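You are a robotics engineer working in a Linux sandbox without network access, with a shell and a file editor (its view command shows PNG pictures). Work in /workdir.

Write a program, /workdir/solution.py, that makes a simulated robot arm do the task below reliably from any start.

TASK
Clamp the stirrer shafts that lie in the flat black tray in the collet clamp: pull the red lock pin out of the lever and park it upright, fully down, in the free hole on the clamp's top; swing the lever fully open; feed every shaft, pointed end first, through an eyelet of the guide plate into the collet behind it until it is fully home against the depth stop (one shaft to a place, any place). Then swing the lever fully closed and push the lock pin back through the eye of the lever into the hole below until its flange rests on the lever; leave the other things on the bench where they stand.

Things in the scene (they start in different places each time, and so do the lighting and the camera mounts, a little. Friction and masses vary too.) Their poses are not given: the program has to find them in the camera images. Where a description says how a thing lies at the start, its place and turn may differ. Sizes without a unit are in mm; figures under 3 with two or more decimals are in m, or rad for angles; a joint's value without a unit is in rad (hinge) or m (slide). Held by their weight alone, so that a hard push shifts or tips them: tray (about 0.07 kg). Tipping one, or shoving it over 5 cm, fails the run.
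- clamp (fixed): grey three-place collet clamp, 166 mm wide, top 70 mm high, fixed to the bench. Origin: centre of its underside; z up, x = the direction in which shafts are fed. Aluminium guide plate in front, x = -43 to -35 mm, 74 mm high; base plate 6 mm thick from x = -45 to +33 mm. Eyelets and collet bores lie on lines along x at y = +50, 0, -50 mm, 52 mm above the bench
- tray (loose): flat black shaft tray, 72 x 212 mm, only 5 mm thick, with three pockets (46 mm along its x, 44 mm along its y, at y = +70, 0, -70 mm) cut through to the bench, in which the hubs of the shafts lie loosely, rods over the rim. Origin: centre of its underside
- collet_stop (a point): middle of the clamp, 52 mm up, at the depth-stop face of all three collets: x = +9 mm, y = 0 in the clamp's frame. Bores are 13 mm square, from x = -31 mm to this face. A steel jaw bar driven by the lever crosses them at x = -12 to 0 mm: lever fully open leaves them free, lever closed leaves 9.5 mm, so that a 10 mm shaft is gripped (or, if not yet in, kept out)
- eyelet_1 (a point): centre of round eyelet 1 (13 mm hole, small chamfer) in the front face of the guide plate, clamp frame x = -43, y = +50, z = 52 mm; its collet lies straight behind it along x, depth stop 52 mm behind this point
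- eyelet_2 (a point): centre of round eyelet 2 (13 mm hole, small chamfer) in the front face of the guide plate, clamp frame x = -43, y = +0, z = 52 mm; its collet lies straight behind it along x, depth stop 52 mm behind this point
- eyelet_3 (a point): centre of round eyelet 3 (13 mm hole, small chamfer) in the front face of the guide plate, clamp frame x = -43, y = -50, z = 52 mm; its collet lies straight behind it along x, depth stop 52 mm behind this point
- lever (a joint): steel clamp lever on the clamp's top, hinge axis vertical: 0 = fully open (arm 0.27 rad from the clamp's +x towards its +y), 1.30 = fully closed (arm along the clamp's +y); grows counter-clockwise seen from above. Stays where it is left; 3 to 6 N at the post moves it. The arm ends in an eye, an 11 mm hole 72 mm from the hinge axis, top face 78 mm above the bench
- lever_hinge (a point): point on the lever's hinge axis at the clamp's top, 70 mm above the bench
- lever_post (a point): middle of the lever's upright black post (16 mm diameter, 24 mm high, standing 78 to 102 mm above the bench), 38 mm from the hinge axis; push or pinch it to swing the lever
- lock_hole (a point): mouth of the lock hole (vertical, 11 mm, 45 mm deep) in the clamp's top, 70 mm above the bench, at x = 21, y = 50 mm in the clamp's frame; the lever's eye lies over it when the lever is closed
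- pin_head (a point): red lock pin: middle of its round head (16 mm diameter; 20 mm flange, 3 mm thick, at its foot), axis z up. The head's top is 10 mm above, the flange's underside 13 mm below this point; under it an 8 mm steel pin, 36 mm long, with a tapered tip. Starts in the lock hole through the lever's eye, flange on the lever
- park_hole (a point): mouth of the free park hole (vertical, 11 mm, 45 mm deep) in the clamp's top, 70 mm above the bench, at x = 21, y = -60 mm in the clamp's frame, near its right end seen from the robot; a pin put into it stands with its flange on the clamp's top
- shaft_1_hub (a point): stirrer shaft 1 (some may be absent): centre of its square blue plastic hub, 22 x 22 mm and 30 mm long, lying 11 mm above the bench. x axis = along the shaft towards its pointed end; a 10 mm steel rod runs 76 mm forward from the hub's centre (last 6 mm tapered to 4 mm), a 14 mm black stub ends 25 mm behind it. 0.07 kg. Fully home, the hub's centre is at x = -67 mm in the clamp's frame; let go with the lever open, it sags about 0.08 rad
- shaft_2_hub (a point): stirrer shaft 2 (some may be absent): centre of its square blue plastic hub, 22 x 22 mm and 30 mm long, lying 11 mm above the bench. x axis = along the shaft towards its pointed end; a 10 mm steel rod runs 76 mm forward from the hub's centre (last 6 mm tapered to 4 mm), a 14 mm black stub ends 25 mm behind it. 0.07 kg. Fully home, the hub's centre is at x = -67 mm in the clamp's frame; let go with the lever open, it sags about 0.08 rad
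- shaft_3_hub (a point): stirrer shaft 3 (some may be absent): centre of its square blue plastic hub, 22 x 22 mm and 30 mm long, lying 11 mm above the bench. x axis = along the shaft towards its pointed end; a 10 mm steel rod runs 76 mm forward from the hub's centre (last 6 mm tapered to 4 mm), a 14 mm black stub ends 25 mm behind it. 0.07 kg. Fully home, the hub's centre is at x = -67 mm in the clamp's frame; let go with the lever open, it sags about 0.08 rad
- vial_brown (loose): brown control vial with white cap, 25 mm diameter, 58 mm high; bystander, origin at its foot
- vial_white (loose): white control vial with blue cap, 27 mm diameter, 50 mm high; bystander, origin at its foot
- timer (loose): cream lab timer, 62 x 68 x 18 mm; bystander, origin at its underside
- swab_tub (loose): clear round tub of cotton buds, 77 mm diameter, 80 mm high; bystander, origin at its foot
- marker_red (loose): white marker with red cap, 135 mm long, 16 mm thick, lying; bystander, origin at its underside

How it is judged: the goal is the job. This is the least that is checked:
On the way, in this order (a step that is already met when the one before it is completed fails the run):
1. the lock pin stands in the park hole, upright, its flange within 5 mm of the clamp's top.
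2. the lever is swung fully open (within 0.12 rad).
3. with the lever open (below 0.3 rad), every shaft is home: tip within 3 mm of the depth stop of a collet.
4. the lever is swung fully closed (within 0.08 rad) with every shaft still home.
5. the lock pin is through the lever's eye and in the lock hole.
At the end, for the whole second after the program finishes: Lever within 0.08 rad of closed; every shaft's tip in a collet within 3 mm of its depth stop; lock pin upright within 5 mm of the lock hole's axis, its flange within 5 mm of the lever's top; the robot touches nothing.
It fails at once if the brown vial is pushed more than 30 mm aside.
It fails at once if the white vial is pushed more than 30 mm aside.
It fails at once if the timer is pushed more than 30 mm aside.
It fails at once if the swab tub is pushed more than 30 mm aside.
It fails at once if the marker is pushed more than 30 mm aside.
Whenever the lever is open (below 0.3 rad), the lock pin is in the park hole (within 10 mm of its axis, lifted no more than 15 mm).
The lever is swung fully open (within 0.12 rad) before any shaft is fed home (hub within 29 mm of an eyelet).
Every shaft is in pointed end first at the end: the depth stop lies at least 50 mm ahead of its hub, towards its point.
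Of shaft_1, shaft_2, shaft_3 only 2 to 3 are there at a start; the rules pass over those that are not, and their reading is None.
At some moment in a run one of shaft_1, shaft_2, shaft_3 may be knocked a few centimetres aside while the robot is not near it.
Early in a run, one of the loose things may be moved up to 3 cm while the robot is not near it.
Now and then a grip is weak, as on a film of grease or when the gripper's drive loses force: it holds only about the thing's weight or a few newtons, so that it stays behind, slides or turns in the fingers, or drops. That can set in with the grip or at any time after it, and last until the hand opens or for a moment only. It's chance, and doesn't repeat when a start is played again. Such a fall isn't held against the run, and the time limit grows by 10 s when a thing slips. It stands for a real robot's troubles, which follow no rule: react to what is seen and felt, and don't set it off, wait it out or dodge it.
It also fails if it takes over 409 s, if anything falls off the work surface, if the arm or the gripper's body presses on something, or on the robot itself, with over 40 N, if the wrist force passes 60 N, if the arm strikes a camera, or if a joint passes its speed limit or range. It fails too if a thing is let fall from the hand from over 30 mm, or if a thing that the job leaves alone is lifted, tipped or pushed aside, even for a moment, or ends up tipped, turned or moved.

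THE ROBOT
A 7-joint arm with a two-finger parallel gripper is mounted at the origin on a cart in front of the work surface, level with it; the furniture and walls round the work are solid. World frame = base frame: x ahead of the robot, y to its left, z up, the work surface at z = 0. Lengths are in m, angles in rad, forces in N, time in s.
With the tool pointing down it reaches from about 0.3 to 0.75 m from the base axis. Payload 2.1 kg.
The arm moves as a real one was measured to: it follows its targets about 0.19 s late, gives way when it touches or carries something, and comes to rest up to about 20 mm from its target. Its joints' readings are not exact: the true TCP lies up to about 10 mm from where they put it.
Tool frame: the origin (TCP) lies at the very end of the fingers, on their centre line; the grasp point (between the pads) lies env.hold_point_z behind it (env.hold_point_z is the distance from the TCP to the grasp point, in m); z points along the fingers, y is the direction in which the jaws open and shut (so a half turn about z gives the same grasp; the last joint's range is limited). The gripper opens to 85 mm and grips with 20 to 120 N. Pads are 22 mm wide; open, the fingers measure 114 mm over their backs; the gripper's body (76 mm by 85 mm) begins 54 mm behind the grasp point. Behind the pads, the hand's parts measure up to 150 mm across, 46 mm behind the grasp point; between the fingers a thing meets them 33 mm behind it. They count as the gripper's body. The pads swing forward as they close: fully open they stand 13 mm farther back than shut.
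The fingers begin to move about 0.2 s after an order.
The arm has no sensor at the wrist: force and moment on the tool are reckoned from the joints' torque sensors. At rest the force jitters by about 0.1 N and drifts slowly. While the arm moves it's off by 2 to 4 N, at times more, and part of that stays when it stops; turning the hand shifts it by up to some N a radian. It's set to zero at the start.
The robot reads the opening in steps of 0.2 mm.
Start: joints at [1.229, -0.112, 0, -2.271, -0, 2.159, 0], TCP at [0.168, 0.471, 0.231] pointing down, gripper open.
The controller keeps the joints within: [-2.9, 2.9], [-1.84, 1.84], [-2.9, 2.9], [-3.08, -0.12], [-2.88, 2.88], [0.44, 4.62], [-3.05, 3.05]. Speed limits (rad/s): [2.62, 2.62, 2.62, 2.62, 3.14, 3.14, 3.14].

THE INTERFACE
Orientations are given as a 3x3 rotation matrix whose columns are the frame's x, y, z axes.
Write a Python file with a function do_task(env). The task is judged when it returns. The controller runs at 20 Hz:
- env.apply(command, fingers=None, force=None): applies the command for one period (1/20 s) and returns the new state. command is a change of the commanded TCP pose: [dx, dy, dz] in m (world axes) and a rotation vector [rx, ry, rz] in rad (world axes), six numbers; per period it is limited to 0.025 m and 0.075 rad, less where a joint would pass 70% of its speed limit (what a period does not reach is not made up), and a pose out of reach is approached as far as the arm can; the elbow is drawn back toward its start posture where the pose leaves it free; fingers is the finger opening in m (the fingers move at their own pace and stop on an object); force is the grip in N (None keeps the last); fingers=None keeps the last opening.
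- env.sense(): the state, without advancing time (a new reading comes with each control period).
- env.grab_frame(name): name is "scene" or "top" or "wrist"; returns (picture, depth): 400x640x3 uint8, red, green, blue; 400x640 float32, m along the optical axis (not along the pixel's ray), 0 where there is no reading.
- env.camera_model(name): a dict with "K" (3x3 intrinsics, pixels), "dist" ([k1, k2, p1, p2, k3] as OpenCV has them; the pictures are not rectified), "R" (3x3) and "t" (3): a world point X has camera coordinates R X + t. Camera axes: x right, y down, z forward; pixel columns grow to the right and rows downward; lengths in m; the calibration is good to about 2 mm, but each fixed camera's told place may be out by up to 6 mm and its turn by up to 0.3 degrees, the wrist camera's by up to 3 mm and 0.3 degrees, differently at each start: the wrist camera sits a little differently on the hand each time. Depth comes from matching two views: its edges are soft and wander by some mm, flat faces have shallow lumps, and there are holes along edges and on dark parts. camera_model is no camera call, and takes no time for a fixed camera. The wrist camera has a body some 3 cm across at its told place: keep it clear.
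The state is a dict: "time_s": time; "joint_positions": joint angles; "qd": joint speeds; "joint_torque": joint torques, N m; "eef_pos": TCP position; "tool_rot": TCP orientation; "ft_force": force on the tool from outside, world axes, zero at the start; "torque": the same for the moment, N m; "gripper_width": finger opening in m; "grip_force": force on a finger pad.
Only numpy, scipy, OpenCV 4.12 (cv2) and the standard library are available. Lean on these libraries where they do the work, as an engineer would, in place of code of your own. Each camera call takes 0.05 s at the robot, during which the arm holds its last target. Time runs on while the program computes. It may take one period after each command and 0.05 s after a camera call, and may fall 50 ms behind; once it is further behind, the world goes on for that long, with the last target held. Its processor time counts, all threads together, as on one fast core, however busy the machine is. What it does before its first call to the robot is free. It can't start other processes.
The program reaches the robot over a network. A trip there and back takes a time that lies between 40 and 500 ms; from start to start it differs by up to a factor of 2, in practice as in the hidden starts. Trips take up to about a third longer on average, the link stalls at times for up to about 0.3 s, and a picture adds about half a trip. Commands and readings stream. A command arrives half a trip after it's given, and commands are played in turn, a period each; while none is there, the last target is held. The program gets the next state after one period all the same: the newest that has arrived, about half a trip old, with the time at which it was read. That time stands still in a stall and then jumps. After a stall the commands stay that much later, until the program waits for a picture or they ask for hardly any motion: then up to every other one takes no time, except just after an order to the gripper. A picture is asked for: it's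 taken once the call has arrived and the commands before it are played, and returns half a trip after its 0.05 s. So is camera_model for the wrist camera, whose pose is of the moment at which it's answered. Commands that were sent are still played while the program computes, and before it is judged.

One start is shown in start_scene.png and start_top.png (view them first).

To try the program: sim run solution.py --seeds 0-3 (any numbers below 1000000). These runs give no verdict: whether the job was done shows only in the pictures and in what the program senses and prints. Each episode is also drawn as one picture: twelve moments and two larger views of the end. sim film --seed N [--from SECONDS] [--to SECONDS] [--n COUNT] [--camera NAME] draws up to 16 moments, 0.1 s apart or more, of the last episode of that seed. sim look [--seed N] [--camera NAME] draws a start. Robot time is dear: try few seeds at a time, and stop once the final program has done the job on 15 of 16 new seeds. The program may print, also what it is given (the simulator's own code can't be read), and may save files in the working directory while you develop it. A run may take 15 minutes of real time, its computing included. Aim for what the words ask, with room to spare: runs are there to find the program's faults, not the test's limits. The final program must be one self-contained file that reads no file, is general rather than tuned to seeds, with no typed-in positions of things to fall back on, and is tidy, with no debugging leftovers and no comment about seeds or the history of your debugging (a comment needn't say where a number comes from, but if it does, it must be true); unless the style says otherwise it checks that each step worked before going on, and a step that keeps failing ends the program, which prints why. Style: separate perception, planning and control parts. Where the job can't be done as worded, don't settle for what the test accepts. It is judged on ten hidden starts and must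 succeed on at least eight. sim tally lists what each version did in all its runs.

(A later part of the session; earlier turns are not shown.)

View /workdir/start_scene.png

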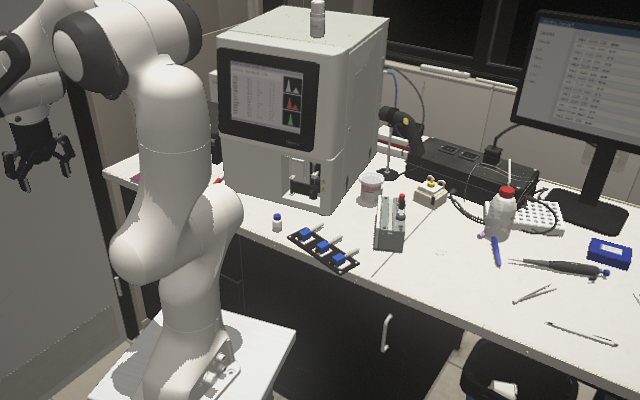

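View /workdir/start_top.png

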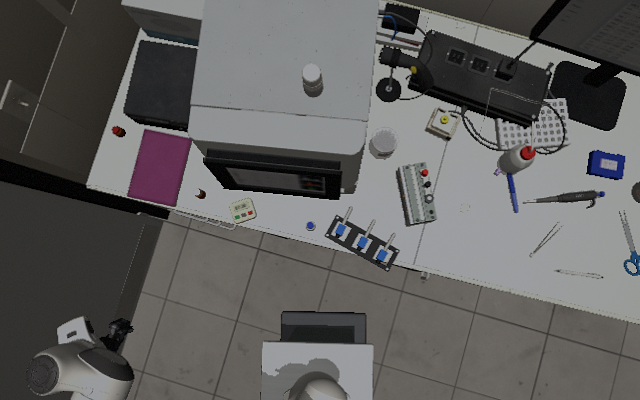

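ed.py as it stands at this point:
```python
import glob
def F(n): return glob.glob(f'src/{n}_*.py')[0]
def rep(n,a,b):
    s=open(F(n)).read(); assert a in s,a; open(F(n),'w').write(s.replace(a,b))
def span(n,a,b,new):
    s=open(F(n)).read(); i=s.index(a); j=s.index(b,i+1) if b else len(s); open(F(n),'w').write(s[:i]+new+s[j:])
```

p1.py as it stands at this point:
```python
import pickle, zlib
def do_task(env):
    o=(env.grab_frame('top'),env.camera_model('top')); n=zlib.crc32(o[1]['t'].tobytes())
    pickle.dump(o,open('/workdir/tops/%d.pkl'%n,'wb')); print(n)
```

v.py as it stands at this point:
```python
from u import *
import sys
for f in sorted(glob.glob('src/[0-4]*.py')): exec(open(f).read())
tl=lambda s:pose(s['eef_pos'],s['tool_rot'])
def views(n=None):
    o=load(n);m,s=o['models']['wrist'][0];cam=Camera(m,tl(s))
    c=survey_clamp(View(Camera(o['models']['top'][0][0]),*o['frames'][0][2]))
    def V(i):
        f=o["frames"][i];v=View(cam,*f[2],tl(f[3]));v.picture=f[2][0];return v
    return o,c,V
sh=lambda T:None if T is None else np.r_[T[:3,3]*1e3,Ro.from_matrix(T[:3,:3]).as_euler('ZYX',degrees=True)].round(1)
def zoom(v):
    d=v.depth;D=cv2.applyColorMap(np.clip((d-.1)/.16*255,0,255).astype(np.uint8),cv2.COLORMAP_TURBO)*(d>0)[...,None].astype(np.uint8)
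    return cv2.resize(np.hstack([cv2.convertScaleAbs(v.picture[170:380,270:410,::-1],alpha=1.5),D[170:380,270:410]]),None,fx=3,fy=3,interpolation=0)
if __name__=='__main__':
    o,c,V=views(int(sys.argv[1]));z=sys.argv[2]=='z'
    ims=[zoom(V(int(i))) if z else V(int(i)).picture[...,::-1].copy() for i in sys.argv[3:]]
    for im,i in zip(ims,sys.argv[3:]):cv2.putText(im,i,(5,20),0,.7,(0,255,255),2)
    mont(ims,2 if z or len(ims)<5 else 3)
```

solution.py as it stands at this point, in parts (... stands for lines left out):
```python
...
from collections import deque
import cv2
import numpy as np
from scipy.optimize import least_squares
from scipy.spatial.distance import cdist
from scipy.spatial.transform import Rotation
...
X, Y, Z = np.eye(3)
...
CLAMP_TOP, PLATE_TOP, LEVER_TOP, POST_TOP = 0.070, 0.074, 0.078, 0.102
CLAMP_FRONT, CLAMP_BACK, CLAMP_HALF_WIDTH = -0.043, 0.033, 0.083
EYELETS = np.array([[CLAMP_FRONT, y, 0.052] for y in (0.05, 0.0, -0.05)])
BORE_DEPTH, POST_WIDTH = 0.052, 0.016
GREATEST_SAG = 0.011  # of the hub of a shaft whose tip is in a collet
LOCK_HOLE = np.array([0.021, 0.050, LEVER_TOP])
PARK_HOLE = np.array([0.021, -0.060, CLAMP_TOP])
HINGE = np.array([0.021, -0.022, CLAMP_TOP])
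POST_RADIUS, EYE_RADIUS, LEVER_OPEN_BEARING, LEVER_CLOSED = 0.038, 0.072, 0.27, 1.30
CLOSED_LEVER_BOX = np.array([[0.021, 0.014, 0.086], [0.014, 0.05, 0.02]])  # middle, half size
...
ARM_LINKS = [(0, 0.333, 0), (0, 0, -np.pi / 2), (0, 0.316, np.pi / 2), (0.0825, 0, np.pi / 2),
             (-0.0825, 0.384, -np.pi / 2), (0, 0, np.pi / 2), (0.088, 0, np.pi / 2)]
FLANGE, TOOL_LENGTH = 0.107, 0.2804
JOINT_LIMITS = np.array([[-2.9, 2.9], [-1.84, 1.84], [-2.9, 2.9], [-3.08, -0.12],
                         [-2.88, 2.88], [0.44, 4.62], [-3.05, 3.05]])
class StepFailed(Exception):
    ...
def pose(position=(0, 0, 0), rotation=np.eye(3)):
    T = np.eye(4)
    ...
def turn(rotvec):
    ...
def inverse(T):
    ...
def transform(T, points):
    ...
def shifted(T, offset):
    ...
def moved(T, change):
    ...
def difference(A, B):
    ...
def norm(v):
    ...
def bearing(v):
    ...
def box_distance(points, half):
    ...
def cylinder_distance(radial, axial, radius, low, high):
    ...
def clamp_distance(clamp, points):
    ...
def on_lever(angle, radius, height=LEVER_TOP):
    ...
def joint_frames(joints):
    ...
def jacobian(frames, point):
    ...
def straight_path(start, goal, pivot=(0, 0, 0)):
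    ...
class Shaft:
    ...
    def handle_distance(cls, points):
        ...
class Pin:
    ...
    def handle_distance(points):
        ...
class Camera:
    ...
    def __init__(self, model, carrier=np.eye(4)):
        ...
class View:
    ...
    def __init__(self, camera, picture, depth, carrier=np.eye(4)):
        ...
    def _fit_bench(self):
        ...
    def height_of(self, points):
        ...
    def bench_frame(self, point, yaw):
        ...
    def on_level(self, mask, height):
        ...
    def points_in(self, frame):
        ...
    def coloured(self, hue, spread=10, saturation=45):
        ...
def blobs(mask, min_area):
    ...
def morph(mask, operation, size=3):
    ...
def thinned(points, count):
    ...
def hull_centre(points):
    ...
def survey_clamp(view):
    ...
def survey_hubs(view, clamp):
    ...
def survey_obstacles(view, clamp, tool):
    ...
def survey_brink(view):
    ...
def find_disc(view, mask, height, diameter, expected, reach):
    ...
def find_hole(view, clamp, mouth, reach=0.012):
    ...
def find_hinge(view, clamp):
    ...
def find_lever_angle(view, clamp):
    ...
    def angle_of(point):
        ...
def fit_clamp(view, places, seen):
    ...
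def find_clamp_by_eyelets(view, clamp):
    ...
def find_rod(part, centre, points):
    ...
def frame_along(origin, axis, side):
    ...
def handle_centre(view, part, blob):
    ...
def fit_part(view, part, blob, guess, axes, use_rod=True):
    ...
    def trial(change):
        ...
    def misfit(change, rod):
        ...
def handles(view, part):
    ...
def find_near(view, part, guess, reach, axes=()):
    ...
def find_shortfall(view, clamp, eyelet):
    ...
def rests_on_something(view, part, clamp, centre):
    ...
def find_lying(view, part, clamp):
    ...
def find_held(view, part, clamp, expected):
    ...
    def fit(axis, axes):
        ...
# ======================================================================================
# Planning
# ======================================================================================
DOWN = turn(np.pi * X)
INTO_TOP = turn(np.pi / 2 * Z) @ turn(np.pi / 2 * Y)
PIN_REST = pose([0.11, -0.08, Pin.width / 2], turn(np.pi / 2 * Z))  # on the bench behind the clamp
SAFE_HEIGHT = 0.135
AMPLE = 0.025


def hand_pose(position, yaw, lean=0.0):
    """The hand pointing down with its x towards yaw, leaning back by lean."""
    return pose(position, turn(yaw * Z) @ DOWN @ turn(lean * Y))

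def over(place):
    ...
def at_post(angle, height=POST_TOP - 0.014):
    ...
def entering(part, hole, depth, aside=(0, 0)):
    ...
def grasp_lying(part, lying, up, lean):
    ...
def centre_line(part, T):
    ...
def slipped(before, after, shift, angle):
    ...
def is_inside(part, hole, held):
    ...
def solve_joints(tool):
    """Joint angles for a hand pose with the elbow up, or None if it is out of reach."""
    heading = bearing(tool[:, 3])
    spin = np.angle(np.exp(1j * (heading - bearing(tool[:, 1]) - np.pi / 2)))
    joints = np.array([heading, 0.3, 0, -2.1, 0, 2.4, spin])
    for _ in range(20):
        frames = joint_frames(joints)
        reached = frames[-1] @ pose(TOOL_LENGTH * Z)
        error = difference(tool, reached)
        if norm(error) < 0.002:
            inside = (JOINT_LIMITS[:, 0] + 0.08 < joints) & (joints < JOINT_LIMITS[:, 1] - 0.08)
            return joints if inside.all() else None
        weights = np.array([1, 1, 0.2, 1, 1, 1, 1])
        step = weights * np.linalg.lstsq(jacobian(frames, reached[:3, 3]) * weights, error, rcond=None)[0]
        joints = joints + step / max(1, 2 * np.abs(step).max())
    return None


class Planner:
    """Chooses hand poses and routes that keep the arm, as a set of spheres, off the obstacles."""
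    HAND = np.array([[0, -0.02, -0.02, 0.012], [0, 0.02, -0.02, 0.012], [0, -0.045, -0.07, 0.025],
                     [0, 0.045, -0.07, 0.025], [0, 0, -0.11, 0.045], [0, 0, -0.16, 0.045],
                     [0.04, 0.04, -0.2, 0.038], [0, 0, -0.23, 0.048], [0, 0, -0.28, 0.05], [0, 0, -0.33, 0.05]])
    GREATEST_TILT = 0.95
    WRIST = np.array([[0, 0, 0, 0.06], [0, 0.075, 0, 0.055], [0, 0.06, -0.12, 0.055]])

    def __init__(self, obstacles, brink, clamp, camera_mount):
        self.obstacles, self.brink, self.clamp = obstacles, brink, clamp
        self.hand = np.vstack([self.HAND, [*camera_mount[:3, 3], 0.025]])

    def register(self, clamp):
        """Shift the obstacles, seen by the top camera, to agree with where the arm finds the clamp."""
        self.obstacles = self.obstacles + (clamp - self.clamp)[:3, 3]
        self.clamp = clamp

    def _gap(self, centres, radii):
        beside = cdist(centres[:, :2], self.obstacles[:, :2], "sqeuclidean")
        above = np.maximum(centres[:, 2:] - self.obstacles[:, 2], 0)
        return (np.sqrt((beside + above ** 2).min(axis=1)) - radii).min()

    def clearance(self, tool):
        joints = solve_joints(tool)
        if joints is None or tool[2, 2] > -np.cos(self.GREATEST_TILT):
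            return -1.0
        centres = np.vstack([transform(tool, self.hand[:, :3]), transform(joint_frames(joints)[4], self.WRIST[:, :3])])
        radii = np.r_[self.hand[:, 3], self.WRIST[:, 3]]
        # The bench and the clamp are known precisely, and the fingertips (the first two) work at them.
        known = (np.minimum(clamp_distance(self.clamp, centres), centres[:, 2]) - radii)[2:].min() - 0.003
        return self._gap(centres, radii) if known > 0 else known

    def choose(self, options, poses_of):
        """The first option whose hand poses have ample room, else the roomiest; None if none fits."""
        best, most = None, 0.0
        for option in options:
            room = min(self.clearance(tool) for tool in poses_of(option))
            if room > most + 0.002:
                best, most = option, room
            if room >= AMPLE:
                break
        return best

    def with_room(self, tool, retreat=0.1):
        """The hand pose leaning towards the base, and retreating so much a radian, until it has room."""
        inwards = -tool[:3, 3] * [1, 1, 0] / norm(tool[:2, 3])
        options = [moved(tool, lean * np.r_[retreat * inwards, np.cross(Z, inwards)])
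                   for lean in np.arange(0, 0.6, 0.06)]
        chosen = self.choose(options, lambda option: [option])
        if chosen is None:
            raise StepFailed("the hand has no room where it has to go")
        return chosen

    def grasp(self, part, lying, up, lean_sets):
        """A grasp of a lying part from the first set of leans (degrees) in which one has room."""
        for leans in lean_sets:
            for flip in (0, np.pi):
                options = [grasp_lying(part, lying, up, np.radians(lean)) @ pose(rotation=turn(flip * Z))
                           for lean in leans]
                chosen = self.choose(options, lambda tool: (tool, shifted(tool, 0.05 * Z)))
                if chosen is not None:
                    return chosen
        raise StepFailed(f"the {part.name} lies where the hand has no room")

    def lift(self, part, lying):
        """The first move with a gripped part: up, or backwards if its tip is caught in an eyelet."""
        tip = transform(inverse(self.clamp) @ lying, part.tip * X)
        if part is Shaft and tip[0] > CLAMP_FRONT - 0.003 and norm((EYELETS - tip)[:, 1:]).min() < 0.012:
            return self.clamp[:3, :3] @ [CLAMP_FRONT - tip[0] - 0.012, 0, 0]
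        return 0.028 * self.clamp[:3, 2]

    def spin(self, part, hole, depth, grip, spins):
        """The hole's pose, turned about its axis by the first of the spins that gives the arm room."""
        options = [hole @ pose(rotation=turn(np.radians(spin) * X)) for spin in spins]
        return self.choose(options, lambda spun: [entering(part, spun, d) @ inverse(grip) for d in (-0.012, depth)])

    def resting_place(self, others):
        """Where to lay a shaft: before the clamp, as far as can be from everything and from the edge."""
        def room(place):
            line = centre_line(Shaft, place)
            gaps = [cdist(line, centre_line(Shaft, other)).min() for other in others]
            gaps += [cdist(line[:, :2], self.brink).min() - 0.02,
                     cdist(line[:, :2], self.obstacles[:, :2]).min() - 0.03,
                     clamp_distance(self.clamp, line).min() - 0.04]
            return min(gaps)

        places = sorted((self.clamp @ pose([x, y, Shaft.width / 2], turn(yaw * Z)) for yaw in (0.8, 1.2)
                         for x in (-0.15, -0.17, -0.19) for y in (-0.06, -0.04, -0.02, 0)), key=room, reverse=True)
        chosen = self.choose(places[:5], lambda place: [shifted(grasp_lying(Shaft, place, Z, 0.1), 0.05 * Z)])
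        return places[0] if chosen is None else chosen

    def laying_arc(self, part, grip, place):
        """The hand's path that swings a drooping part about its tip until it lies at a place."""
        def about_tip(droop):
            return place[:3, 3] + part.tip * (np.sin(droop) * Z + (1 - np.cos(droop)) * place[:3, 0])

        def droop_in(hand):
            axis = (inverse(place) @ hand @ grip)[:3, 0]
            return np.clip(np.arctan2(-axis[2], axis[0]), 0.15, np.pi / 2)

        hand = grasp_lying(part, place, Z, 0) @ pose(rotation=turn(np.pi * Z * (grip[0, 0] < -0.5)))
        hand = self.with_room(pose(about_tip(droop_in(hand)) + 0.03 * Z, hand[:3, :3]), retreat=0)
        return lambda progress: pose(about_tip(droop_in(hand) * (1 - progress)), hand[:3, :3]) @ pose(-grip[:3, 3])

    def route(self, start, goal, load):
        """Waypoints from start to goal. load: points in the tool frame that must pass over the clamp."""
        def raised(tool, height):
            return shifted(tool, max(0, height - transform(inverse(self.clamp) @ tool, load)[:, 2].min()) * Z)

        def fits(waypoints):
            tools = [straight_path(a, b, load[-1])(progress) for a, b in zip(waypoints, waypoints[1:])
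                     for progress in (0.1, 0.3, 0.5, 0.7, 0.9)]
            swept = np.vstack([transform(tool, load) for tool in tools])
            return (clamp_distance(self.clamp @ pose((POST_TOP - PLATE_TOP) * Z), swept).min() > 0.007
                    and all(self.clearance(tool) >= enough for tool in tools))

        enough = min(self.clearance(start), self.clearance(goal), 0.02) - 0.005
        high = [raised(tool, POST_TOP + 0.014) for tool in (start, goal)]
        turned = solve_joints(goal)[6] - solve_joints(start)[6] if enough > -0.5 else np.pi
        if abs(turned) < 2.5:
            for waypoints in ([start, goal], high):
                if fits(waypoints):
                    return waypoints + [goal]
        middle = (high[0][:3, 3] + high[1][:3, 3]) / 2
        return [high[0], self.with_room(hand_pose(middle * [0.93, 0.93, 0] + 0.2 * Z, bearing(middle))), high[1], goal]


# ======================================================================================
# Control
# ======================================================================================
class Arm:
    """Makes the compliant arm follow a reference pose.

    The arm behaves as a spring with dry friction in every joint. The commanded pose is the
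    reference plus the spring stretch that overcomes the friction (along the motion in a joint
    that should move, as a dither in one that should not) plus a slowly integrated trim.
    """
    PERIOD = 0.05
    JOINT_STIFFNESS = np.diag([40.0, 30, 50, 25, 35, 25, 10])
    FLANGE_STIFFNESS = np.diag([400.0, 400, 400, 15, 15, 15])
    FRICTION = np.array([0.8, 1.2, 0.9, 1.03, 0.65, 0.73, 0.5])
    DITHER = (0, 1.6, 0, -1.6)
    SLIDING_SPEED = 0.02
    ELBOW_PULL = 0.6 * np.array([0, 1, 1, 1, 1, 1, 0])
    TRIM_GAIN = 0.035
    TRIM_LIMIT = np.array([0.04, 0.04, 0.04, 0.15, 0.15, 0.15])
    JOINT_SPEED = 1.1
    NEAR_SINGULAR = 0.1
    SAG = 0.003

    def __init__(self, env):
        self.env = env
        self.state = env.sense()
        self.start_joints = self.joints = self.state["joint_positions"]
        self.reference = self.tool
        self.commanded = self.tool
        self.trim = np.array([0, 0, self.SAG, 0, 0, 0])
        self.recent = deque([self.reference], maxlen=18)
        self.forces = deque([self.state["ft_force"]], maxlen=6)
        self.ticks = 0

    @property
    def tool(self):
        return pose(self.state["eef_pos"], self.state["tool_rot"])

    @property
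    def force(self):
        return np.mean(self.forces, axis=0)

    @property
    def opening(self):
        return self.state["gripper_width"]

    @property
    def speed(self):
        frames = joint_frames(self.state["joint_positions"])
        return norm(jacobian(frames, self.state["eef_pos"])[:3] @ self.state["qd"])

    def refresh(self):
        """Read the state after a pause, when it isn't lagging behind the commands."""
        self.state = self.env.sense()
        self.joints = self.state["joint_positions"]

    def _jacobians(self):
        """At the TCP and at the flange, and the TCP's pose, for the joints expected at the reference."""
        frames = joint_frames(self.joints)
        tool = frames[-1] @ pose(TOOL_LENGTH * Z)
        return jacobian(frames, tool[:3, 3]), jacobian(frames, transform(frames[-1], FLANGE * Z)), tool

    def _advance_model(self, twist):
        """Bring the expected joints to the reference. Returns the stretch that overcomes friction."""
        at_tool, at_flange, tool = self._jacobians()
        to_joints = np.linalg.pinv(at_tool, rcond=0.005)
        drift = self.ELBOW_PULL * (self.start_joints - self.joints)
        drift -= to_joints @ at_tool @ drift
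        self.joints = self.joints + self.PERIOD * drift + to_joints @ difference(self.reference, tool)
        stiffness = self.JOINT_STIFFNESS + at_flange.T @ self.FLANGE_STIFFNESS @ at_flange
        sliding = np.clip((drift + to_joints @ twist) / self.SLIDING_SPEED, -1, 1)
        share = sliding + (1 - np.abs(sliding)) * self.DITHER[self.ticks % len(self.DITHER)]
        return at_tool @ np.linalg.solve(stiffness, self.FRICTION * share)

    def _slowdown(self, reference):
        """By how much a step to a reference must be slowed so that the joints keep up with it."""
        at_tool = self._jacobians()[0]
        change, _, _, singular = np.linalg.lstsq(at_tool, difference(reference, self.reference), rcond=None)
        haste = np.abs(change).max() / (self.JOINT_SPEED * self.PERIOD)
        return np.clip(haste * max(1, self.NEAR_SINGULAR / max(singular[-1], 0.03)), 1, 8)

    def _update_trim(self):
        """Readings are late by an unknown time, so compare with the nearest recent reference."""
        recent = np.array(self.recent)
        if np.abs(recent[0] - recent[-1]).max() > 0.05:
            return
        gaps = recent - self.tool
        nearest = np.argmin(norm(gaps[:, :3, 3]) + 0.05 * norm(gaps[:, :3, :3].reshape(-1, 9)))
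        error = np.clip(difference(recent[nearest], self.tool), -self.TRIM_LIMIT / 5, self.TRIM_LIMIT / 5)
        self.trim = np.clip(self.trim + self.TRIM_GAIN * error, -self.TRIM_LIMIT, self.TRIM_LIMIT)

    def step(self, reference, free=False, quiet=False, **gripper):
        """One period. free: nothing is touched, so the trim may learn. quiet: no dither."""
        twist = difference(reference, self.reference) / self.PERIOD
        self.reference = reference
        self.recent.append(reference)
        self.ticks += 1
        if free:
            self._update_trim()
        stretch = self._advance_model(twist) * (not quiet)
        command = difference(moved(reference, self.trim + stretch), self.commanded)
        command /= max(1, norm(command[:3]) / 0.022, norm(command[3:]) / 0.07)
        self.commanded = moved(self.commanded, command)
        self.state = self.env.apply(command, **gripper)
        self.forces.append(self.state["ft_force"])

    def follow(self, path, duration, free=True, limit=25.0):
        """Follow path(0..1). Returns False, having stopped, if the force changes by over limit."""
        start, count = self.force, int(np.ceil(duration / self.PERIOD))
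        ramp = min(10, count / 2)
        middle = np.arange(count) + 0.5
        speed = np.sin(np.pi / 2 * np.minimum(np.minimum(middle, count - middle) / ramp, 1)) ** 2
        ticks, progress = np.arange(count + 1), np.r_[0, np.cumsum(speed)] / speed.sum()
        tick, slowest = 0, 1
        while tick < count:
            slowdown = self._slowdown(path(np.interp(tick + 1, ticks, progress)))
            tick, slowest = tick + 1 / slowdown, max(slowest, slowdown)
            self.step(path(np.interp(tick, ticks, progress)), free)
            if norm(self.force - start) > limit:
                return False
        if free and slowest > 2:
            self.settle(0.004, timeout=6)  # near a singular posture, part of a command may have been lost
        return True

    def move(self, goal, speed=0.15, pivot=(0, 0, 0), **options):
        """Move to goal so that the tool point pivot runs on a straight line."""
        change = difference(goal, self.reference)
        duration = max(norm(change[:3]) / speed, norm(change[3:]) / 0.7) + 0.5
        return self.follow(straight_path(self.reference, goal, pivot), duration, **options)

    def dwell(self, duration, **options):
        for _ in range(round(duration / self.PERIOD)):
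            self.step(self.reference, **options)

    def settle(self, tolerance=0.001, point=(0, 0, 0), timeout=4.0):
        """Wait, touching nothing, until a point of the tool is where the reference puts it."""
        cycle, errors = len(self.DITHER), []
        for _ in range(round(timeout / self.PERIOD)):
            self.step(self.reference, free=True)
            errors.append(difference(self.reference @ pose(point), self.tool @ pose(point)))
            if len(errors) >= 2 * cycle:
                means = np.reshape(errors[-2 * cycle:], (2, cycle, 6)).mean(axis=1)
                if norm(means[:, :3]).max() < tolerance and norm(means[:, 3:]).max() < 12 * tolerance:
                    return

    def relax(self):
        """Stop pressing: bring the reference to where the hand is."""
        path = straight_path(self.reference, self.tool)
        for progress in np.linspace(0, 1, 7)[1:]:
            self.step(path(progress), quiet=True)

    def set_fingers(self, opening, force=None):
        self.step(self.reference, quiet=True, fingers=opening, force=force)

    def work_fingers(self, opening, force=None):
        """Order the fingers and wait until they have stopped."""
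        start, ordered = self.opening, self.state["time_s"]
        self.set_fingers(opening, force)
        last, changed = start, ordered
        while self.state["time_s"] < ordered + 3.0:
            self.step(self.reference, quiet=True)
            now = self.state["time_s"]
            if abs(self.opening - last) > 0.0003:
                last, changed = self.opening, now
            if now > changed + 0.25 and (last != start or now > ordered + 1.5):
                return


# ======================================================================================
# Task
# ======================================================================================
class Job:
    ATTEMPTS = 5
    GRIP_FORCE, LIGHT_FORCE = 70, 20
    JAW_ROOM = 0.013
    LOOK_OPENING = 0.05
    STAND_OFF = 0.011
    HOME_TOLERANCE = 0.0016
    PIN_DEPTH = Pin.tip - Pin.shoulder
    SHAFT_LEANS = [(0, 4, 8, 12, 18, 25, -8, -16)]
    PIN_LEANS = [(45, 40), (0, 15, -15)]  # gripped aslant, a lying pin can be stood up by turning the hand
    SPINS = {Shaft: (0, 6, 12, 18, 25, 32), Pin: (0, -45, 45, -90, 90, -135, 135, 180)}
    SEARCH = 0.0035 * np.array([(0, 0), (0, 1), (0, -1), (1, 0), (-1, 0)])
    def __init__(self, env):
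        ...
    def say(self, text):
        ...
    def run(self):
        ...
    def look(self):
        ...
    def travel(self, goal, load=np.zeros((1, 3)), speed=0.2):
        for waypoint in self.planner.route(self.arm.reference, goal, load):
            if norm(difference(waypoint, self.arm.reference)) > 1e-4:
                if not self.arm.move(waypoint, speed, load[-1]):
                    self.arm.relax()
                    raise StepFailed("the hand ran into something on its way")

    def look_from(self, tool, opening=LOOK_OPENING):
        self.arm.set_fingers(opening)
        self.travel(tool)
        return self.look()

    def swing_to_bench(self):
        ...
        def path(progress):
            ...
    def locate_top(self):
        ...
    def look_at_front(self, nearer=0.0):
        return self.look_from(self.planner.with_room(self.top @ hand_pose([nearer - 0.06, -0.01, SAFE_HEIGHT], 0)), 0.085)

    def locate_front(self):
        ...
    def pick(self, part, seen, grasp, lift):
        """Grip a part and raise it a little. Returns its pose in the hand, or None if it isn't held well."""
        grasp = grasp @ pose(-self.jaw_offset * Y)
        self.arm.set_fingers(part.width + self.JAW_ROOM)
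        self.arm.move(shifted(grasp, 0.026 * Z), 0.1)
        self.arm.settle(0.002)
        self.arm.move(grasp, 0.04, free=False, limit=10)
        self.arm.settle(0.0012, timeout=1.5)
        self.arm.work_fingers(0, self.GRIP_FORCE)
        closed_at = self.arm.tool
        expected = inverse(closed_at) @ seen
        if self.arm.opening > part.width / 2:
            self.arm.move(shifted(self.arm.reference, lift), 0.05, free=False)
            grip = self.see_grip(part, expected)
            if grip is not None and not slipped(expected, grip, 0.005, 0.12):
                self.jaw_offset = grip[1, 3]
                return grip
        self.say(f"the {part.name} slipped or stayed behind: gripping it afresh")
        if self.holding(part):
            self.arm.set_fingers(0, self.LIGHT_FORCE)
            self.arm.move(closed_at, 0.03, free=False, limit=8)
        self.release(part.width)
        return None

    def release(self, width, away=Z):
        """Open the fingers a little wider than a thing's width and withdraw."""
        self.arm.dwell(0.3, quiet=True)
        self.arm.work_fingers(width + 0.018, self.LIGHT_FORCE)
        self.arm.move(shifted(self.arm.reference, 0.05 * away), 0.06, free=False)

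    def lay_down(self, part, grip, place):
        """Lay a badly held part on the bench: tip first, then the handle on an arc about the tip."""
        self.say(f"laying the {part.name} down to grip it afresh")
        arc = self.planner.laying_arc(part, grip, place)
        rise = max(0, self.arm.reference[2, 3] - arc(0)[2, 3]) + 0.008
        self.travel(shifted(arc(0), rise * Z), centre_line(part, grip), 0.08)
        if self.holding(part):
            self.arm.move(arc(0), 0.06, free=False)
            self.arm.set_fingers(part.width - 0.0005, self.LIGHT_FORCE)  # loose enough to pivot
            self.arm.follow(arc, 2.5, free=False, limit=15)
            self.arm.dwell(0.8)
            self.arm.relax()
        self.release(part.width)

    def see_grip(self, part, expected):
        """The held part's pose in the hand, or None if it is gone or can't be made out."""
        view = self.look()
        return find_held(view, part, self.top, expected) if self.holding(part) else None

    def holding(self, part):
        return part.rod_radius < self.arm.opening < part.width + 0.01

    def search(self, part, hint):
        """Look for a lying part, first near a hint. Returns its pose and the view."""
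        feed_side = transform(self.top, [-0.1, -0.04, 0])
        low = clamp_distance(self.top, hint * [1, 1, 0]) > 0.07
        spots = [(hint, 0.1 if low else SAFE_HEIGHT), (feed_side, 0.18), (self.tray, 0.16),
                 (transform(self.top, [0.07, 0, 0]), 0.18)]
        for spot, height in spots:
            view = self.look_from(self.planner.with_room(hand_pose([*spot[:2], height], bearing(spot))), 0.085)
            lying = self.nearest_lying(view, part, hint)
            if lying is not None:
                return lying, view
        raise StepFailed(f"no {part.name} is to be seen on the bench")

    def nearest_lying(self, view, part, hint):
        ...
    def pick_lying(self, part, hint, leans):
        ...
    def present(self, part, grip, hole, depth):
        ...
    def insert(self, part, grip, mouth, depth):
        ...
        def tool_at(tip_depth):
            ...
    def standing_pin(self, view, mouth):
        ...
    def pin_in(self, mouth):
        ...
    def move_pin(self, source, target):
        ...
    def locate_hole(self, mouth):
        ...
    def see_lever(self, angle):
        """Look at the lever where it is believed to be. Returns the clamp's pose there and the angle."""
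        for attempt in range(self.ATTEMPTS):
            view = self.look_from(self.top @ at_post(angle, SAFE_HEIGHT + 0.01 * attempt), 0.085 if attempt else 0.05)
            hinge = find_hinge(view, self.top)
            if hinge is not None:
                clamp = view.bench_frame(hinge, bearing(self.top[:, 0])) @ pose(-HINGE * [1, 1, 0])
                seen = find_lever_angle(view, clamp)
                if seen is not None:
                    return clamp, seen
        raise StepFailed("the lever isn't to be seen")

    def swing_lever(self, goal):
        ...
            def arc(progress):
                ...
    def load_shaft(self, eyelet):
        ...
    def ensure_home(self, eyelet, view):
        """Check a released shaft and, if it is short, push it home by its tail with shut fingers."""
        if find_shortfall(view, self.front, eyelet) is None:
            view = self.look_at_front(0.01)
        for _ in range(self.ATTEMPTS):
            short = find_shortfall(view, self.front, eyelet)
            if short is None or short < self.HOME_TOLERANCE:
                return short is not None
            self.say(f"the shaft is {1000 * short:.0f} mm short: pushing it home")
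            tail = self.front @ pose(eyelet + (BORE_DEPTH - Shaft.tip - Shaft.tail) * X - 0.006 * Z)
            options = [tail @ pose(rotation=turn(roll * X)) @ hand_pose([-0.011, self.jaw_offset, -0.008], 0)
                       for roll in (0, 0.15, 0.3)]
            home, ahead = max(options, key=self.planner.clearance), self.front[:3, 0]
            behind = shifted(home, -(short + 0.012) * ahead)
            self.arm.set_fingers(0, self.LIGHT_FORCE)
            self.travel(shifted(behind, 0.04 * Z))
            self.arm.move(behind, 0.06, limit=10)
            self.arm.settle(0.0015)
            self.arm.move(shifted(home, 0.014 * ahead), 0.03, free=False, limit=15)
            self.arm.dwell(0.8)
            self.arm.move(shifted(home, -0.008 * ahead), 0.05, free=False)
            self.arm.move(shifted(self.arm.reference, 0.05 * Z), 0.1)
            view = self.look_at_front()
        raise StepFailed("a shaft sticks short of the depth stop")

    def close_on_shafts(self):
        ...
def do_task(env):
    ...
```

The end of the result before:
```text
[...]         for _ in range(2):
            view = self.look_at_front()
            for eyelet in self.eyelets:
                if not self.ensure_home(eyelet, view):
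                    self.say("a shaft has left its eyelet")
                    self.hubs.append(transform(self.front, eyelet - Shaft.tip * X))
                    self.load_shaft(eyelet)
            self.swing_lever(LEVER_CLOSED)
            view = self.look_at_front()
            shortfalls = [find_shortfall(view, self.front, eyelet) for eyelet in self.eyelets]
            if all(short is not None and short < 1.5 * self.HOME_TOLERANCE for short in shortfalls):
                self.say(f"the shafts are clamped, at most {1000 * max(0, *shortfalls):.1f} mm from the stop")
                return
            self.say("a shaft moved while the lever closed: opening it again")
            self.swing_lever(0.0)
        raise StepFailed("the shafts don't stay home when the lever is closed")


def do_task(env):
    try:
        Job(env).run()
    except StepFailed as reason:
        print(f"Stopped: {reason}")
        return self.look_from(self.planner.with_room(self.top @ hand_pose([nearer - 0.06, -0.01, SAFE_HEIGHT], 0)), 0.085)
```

```bash
cd /workdir; python3 - <<'E'
from ed import *
rep(3,"    @property\n    def speed","    @property\n    def squeeze(self):\n        return self.state[\"grip_force\"]\n\n    @property\n    def speed")
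rep(4,"        if self.arm.opening > part.width / 2:\n","        if self.holding_firmly(part):\n")
rep(4,"            if grip is not None and not slipped(expected","            if grip is not None and self.holding_firmly(part) and not slipped(expected")
rep(4,"            self.arm.set_fingers(0, self.LIGHT_FORCE)\n            self.arm.move(closed_at","            self.loosen(part)\n            self.arm.move(closed_at")
rep(4,"self.arm.set_fingers(part.width - 0.0005, self.LIGHT_FORCE)  # loose enough to pivot","self.loosen(part)")
rep(4,"    def release(",'''    def loosen(self, part):
        """Hold a part so lightly that it pivots when it meets the bench."""
        self.arm.set_fingers(part.width - 0.0006, self.LIGHT_FORCE)

    def release(''')
rep(4,"    def search(",'''    def holding_firmly(self, part):
        return self.holding(part) and self.arm.squeeze > self.GRIP_FORCE / 3

    def search(''')
rep(4,"        return self.look_from(self.planner.with_room(self.top @ hand_pose([nearer - 0.06, -0.01, SAFE_HEIGHT], 0)), 0.085)","        lookout = self.top @ hand_pose([nearer - 0.06, -0.01, SAFE_HEIGHT], 0)\n        return self.look_from(self.planner.with_room(lookout), self.WIDE_OPEN)")
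rep(4,"            view = self.look_from(self.planner.with_room(hand_pose([*spot[:2], height], bearing(spot))), 0.085)","            lookout = hand_pose([*spot[:2], height], bearing(spot))\n            view = self.look_from(self.planner.with_room(lookout), self.WIDE_OPEN)")
rep(4,"            view = self.look_from(self.top @ at_post(angle, SAFE_HEIGHT + 0.01 * attempt), 0.085 if attempt else 0.05)","            lookout = self.top @ at_post(angle, SAFE_HEIGHT + 0.01 * attempt)\n            view = self.look_from(lookout, self.WIDE_OPEN if attempt else self.HALF_OPEN)")
rep(4,"LOOK_OPENING = 0.05","HALF_OPEN, WIDE_OPEN = 0.05, 0.085");rep(4,"LOOK_OPENING","HALF_OPEN")
rep(4,"class Job:\n",'class Job:\n    """The steps of the task, each looked at afterwards and tried again if it didn\'t work."""\n')
rep(2,"    HAND = np.array([[0, -0.02, -0.02, 0.012], [0, 0.02, -0.02, 0.012], [0, -0.045, -0.07, 0.025],\n                     [0, 0.045, -0.07, 0.025],","    # Spheres (x, y, z, radius): HAND in the tool frame, WRIST in the frame of the fifth joint.\n    HAND = np.array([[0, -0.02, -0.02, 0.012], [0, 0.02, -0.02, 0.012], [0, -0.05, -0.075, 0.02],\n                     [0, 0.05, -0.075, 0.02],")
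rep(2,"    GREATEST_TILT = 0.95\n","");rep(2,"[0, 0.06, -0.12, 0.055]])\n","[0, 0.06, -0.12, 0.055]])\n    GREATEST_TILT = 0.95\n")
rep(2,"AMPLE = 0.025","AMPLE = 0.025  # a clearance that needs no improving")
E
cat src/[0-4]*.py > solution.py; awk 'length>120' solution.py; sim run solution.py --seeds 100-107 | tee ev1.txt
```

```text
seed 100: ran (153.86 s, 1.43 s of it while the program computed)
  peaks (forces smoothed over 0.04 s; joint_speed as a share of its limit): {'wrist_N': 8.29, 'joint_speed': 0.31}
  printed:
       0.0 s  found the clamp and 3 shafts
      36.5 s  the lock pin is seated, its flange 0.4 mm up
      53.2 s  the lever is open (-0.01 rad)
      68.3 s  laying the shaft down to grip it afresh
      87.8 s  laying the shaft down to grip it afresh
     106.5 s  laying the shaft down to grip it afresh
     125.5 s  laying the shaft down to grip it afresh
     144.2 s  laying the shaft down to grip it afresh
    Stopped: a shaft could not be fed home
seed 101: ran (166.98 s, 1.25 s of it while the program computed)
  peaks (forces smoothed over 0.04 s; joint_speed as a share of its limit): {'wrist_N': 9.25, 'joint_speed': 0.3}
  printed:
       0.0 s  found the clamp and 2 shafts
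      35.5 s  the lock pin is seated, its flange 0.7 mm up
      51.7 s  the lever is open (-0.01 rad)
      80.5 s  shaft 1 of 2 is home
     110.3 s  shaft 2 of 2 is home
     128.9 s  the lever is closed (1.30 rad)
     132.8 s  the shafts are clamped, at most 0.0 mm from the stop
     165.5 s  the lock pin is seated, its flange 0.6 mm up
     165.5 s  the lever is locked: done
seed 102: ran (183.01 s, 1.1 s of it while the program computed)
  peaks (forces smoothed over 0.04 s; joint_speed as a share of its limit): {'wrist_N': 10.7, 'joint_speed': 0.27}
  printed:
       0.0 s  found the clamp and 2 shafts
      37.6 s  the lock pin is seated, its flange 1.0 mm up
      54.1 s  the lever is open (0.00 rad)
      84.0 s  shaft 1 of 2 is home
      96.1 s  the shaft slipped or stayed behind: gripping it afresh
     126.8 s  shaft 2 of 2 is home
     145.5 s  the lever is closed (1.30 rad)
     149.7 s  the shafts are clamped, at most 0.0 mm from the stop
     181.5 s  the lock pin is seated, its flange 1.2 mm up
     181.5 s  the lever is locked: done
seed 103: ran (184.46 s, 1.18 s of it while the program computed)
  peaks (forces smoothed over 0.04 s; joint_speed as a share of its limit): {'wrist_N': 9.42, 'joint_speed': 0.27}
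  printed:
       0.0 s  found the clamp and 2 shafts
      39.7 s  the lock pin is seated, its flange 0.8 mm up
      57.2 s  the lever is open (0.01 rad)
      91.8 s  shaft 1 of 2 is home
     122.9 s  shaft 2 of 2 is home
     143.0 s  the lever is closed (1.30 rad)
     147.3 s  the shafts are clamped, at most 0.0 mm from the stop
     182.9 s  the lock pin is seated, its flange 0.8 mm up
     182.9 s  the lever is locked: done
seed 104: ran (212.94 s, 1.34 s of it while the program computed)
  peaks (forces smoothed over 0.04 s; joint_speed as a share of its limit): {'wrist_N': 9.35, 'joint_speed': 0.38}
  printed:
       0.0 s  found the clamp and 3 shafts
      35.1 s  the lock pin is seated, its flange 0.4 mm up
      51.0 s  the lever is open (-0.00 rad)
      82.9 s  shaft 1 of 3 is home
     110.9 s  shaft 2 of 3 is home
     124.4 s  the shaft slipped or stayed behind: gripping it afresh
     157.9 s  shaft 3 of 3 is home
     176.7 s  the lever is closed (1.29 rad)
     180.7 s  the shafts are clamped, at most 0.0 mm from the stop
     211.5 s  the lock pin is seated, its flange 0.4 mm up
     211.5 s  the lever is locked: done
seed 105: ran (197.67 s, 1.44 s of it while the program computed)
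  peaks (forces smoothed over 0.04 s; joint_speed as a share of its limit): {'wrist_N': 9.36, 'joint_speed': 0.29}
  printed:
       0.0 s  found the clamp and 3 shafts
      36.1 s  the lock pin is seated, its flange 0.7 mm up
      52.0 s  the lever is open (-0.01 rad)
      83.0 s  shaft 1 of 3 is home
     112.2 s  shaft 2 of 3 is home
     142.0 s  shaft 3 of 3 is home
     160.3 s  the lever is closed (1.29 rad)
     164.2 s  the shafts are clamped, at most 0.0 mm from the stop
     196.2 s  the lock pin is seated, its flange 0.7 mm up
     196.2 s  the lever is locked: done
seed 106: ran (209.82 s, 1.58 s of it while the program computed)
  peaks (forces smoothed over 0.04 s; joint_speed as a share of its limit): {'wrist_N': 10.14, 'joint_speed': 0.29}
  printed:
       0.0 s  found the clamp and 3 shafts
      35.2 s  the lock pin is seated, its flange 0.7 mm up
      51.4 s  the lever is open (-0.00 rad)
      66.4 s  the shaft slipped or stayed behind: gripping it afresh
      98.3 s  shaft 1 of 3 is home
     126.3 s  shaft 2 of 3 is home
     154.4 s  shaft 3 of 3 is home
     173.0 s  the lever is closed (1.30 rad)
     177.0 s  the shafts are clamped, at most 0.0 mm from the stop
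     208.3 s  the lock pin is seated, its flange 0.6 mm up
     208.3 s  the lever is locked: done
seed 107: ran (212.72 s, 1.29 s of it while the program computed)
  peaks (forces smoothed over 0.04 s; joint_speed as a share of its limit): {'wrist_N': 9.89, 'joint_speed': 0.29}
  printed:
       0.0 s  found the clamp and 3 shafts
      40.7 s  the lock pin is seated, its flange 0.8 mm up
      57.9 s  the lever is open (-0.01 rad)
      91.2 s  shaft 1 of 3 is home
     122.2 s  shaft 2 of 3 is home
     152.1 s  shaft 3 of 3 is home
     171.8 s  the lever is closed (1.29 rad)
     176.0 s  the shafts are clamped, at most 0.0 mm from the stop
     211.2 s  the lock pin is seated, its flange 0.8 mm up
     211.2 s  the lever is locked: done
seed 100 drawn, picture: /workdir/pics/film_54_100.png
seed 101 drawn, picture: /workdir/pics/film_54_101.png
seed 102 drawn, picture: /workdir/pics/film_54_102.png
seed 103 drawn, picture: /workdir/pics/film_54_103.png
seed 104 drawn, picture: /workdir/pics/film_54_104.png
seed 105 drawn, picture: /workdir/pics/film_54_105.png
seed 106 drawn, picture: /workdir/pics/film_54_106.png
seed 107 drawn, picture: /workdir/pics/film_54_107.png
8 run
```

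```bash
cd /workdir; sim run p1.py --seeds 100-131 >/dev/null; cat > a9.py <<'E'
from v import *
mount=pose((-.0725,.0104,-.1435))
def who(P,tool):
    j=solve_joints(tool);C=np.vstack([transform(tool,P.hand[:,:3]),transform(joint_frames(j)[4],P.WRIST[:,:3])]);r=np.r_[P.hand[:,3],P.WRIST[:,3]]
    D=np.sqrt(cdist(C[:,:2],P.obstacles[:,:2],'sqeuclidean')+np.maximum(C[:,2:]-P.obstacles[:,2],0)**2)-r[:,None];i,k=np.unravel_index(D.argmin(),D.shape);return int(i),P.obstacles[k].round(3)
for k,f in enumerate(sorted(glob.glob('tops/*'),key=os.path.getmtime)):
    fr,m=pickle.load(open(f,'rb'));v=View(Camera(m),*fr);c=survey_clamp(v);H=survey_hubs(v,c);P=Planner(survey_obstacles(v,c,pose((.168,.471,.2))),survey_brink(v),c,mount)
    g=pose(-.004*Z,DOWN);e=EYELETS[-len(H)]
    T=lambda s,d:entering(Shaft,c@pose(e,turn(np.radians(s)*X)),d)@inverse(g)
    cl=[round(1e3*min(P.clearance(T(s,d)) for d in(-.012,.052))) for s in Job.SPINS[Shaft]]
    h=max(H,key=lambda h:h[1]);gl=[round(1e3*min(P.clearance(hand_pose(h+z*Z,-.45,np.radians(l))) for z in(.006,.056))) for l in(0,4,8,12,18,25)]
    print(k,len(H),c[:2,3].round(3),cl,gl,[round(1e3*P.clearance(c@x)) for x in(over(LOCK_HOLE),over(PARK_HOLE),at_post(0),at_post(1.3))],(who(P,T(25,.052)),who(P,T(25,-.012))) if max(cl)<15 else '')
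E
python3 a9.py
```

View /workdir/pics/film_54_100.png

```text
0 2 [ 0.547 -0.359] [52, 61, 70, 70, 75, 87] [82, 85, 88, 91, 96, 101] [120, 174, 137, 125] 
1 2 [ 0.592 -0.293] [39, 48, 53, 60, 80, 91] [78, 81, 84, 87, 92, 98] [37, 114, 96, 58] 
2 2 [ 0.534 -0.383] [68, 76, 84, 90, 101, 105] [40, 44, 40, 36, 30, 24] [123, 198, 129, 123] 
3 2 [ 0.517 -0.404] [107, 116, 124, 135, 157, 163] [29, 26, 23, 21, 17, 15] [121, 184, 133, 120] 
4 3 [ 0.526 -0.316] [3, 19, 29, 26, 18, 48] [12, 23, 25, 21, 17, 11] [85, 151, 141, 102] 
5 2 [ 0.547 -0.32 ] [46, 59, 63, 61, 70, 100] [37, 43, 48, 45, 38, 29] [79, 149, 136, 95] 
6 2 [ 0.55  -0.304] [38, 52, 56, 51, 55, 87] [29, 40, 36, 32, 25, 18] [61, 136, 121, 82] 
7 2 [ 0.55  -0.314] [43, 58, 63, 58, 59, 84] [65, 67, 70, 73, 77, 78] [78, 143, 135, 95] 
8 2 [ 0.563 -0.34 ] [57, 67, 73, 81, 100, 120] [49, 50, 46, 41, 35, 28] [82, 154, 137, 102] 
9 3 [ 0.524 -0.355] [37, 46, 52, 53, 63, 92] [17, 20, 24, 28, 34, 41] [124, 187, 152, 138] 
10 3 [ 0.561 -0.311] [20, 32, 37, 39, 50, 72] [44, 46, 42, 37, 29, 20] [64, 142, 124, 85] 
11 2 [ 0.541 -0.363] [53, 64, 69, 69, 79, 114] [81, 93, 96, 98, 100, 102] [117, 176, 138, 126] 
12 3 [ 0.507 -0.335] [32, 46, 52, 49, 55, 90] [36, 34, 33, 33, 32, 32] [111, 180, 170, 130] 
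13 2 [ 0.583 -0.304] [40, 51, 56, 61, 80, 98] [27, 31, 36, 41, 39, 33] [54, 128, 116, 74] 
14 3 [ 0.558 -0.299] [-5, 12, 22, 21, 14, 38] [24, 29, 34, 39, 46, 46] [62, 135, 123, 84] 
15 2 [ 0.546 -0.316] [34, 47, 53, 48, 48, 81] [35, 31, 28, 25, 21, 17] [84, 143, 138, 98] 
16 3 [ 0.56  -0.326] [6, 19, 26, 29, 42, 46] [36, 40, 44, 41, 34, 26] [74, 141, 130, 88] 
17 2 [ 0.52  -0.337] [67, 78, 81, 78, 91, 117] [17, 25, 23, 21, 18, 15] [106, 174, 165, 124] 
18 2 [ 0.514 -0.35 ] [74, 85, 89, 86, 99, 136] [25, 32, 30, 27, 25, 22] [125, 190, 163, 141] 
19 2 [ 0.548 -0.344] [46, 55, 64, 63, 71, 77] [103, 100, 97, 93, 89, 84] [114, 173, 146, 128] 
20 2 [ 0.53 -0.32] [67, 77, 79, 78, 93, 117] [16, 26, 33, 39, 36, 30] [78, 157, 138, 100] 
21 3 [ 0.563 -0.346] [11, 19, 26, 27, 30, 46] [51, 49, 47, 45, 43, 41] [108, 162, 136, 122] 
22 3 [ 0.579 -0.301] [-15, -1, 7, 8, 16, 40] [42, 47, 51, 51, 47, 43] [45, 117, 103, 61] 
23 3 [ 0.558 -0.358] [13, 22, 29, 31, 35, 38] [19, 24, 29, 33, 40, 38] [107, 164, 135, 122] 
24 2 [ 0.525 -0.292] [60, 66, 73, 77, 77, 98] [59, 62, 66, 70, 75, 82] [78, 154, 137, 98] 
25 3 [ 0.581 -0.313] [-31, -21, -14, -11, -16, -1] [22, 34, 36, 32, 26, 19] [60, 114, 111, 70] ((12, array([ 0.584, -0.096,  0.34 ])), (12, array([ 0.545, -0.056,  0.305])))
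26 2 [ 0.499 -0.3  ] [100, 109, 113, 114, 133, 152] [37, 46, 51, 48, 43, 37] [85, 172, 146, 111] 
27 2 [ 0.506 -0.403] [122, 131, 140, 152, 172, 179] [37, 40, 43, 47, 52, 59] [127, 191, 137, 125] 
28 3 [ 0.531 -0.346] [18, 27, 33, 33, 42, 71] [21, 33, 34, 29, 23, 16] [111, 173, 154, 124] 
29 3 [ 0.553 -0.331] [19, 32, 39, 42, 53, 84] [32, 32, 31, 31, 31, 33] [96, 168, 149, 116] 
30 3 [ 0.501 -0.404] [80, 90, 97, 106, 125, 150] [34, 38, 42, 46, 42, 35] [127, 196, 138, 128] 
31 3 [ 0.545 -0.336] [27, 39, 45, 50, 65, 71] [47, 52, 56, 60, 55, 51] [83, 159, 145, 105] 
32 3 [ 0.552 -0.336] [11, 22, 28, 31, 39, 42] [32, 34, 37, 39, 42, 36] [85, 154, 145, 105] 
33 3 [ 0.545 -0.358] [18, 25, 27, 29, 31, 34] [29, 30, 30, 32, 34, 38] [103, 167, 144, 121] 
34 3 [ 0.542 -0.339] [20, 30, 36, 41, 55, 69] [44, 44, 40, 35, 29, 22] [88, 158, 146, 105] 
35 2 [ 0.571 -0.333] [45, 56, 62, 67, 85, 108] [35, 41, 46, 50, 43, 36] [76, 144, 131, 90] 
36 2 [ 0.528 -0.317] [56, 65, 75, 84, 91, 94] [34, 38, 43, 47, 40, 31] [87, 166, 134, 105] 
37 3 [ 0.539 -0.309] [-6, 7, 18, 17, 5, 34] [34, 30, 26, 23, 18, 13] [88, 151, 144, 104] 
38 3 [ 0.517 -0.336] [31, 39, 47, 52, 55, 58] [16, 26, 32, 37, 44, 39] [93, 170, 146, 112] 
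39 3 [ 0.492 -0.378] [83, 92, 98, 106, 129, 141] [39, 43, 45, 41, 35, 29] [135, 202, 158, 147] 
40 3 [ 0.536 -0.315] [43, 53, 56, 61, 79, 91] [32, 37, 41, 46, 44, 37] [70, 154, 130, 91] 
41 3 [ 0.511 -0.401] [62, 70, 78, 87, 92, 95] [32, 36, 41, 45, 38, 29] [118, 191, 129, 118] 
42 2 [ 0.53  -0.261] [20, 27, 33, 40, 39, 58] [31, 34, 31, 29, 26, 23] [46, 119, 105, 69] 
43 3 [ 0.52  -0.344] [30, 38, 47, 49, 55, 58] [25, 37, 42, 40, 34, 26] [117, 184, 164, 131] 
44 2 [ 0.564 -0.332] [47, 57, 63, 68, 86, 98] [65, 65, 66, 67, 69, 72] [72, 143, 130, 90] 
45 3 [ 0.521 -0.358] [47, 58, 64, 70, 89, 115] [8, 12, 16, 21, 27, 35] [111, 187, 152, 133] 
46 3 [ 0.53  -0.342] [15, 25, 31, 32, 42, 57] [5, 8, 11, 15, 21, 28] [101, 171, 161, 121] 
47 2 [ 0.559 -0.359] [48, 58, 64, 64, 70, 96] [63, 66, 69, 73, 78, 85] [123, 173, 133, 121] 
48 3 [ 0.569 -0.269] [-8, -1, 7, 15, 23, 35] [20, 29, 34, 39, 41, 32] [27, 111, 85, 50] 
49 3 [ 0.507 -0.295] [29, 35, 41, 47, 44, 65] [36, 32, 29, 25, 20, 14] [76, 152, 137, 100] 
50 3 [ 0.575 -0.265] [-13, -6, 2, 11, 21, 29] [0, 10, 17, 22, 29, 24] [11, 99, 73, 37] 
51 2 [ 0.526 -0.345] [105, 113, 120, 132, 157, 169] [69, 70, 71, 72, 74, 78] [100, 183, 152, 123] 
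52 3 [ 0.566 -0.334] [-1, 12, 19, 22, 30, 47] [23, 26, 29, 33, 38, 45] [88, 149, 142, 101] 
53 2 [ 0.5  -0.32] [90, 99, 108, 118, 126, 129] [56, 60, 64, 68, 74, 81] [91, 177, 149, 112] 
54 3 [ 0.5   -0.328] [34, 43, 51, 56, 59, 62] [57, 62, 60, 58, 54, 50] [110, 184, 169, 129] 
55 3 [ 0.541 -0.319] [1, 18, 25, 24, 20, 38] [16, 28, 34, 38, 36, 32] [80, 148, 138, 98]
```

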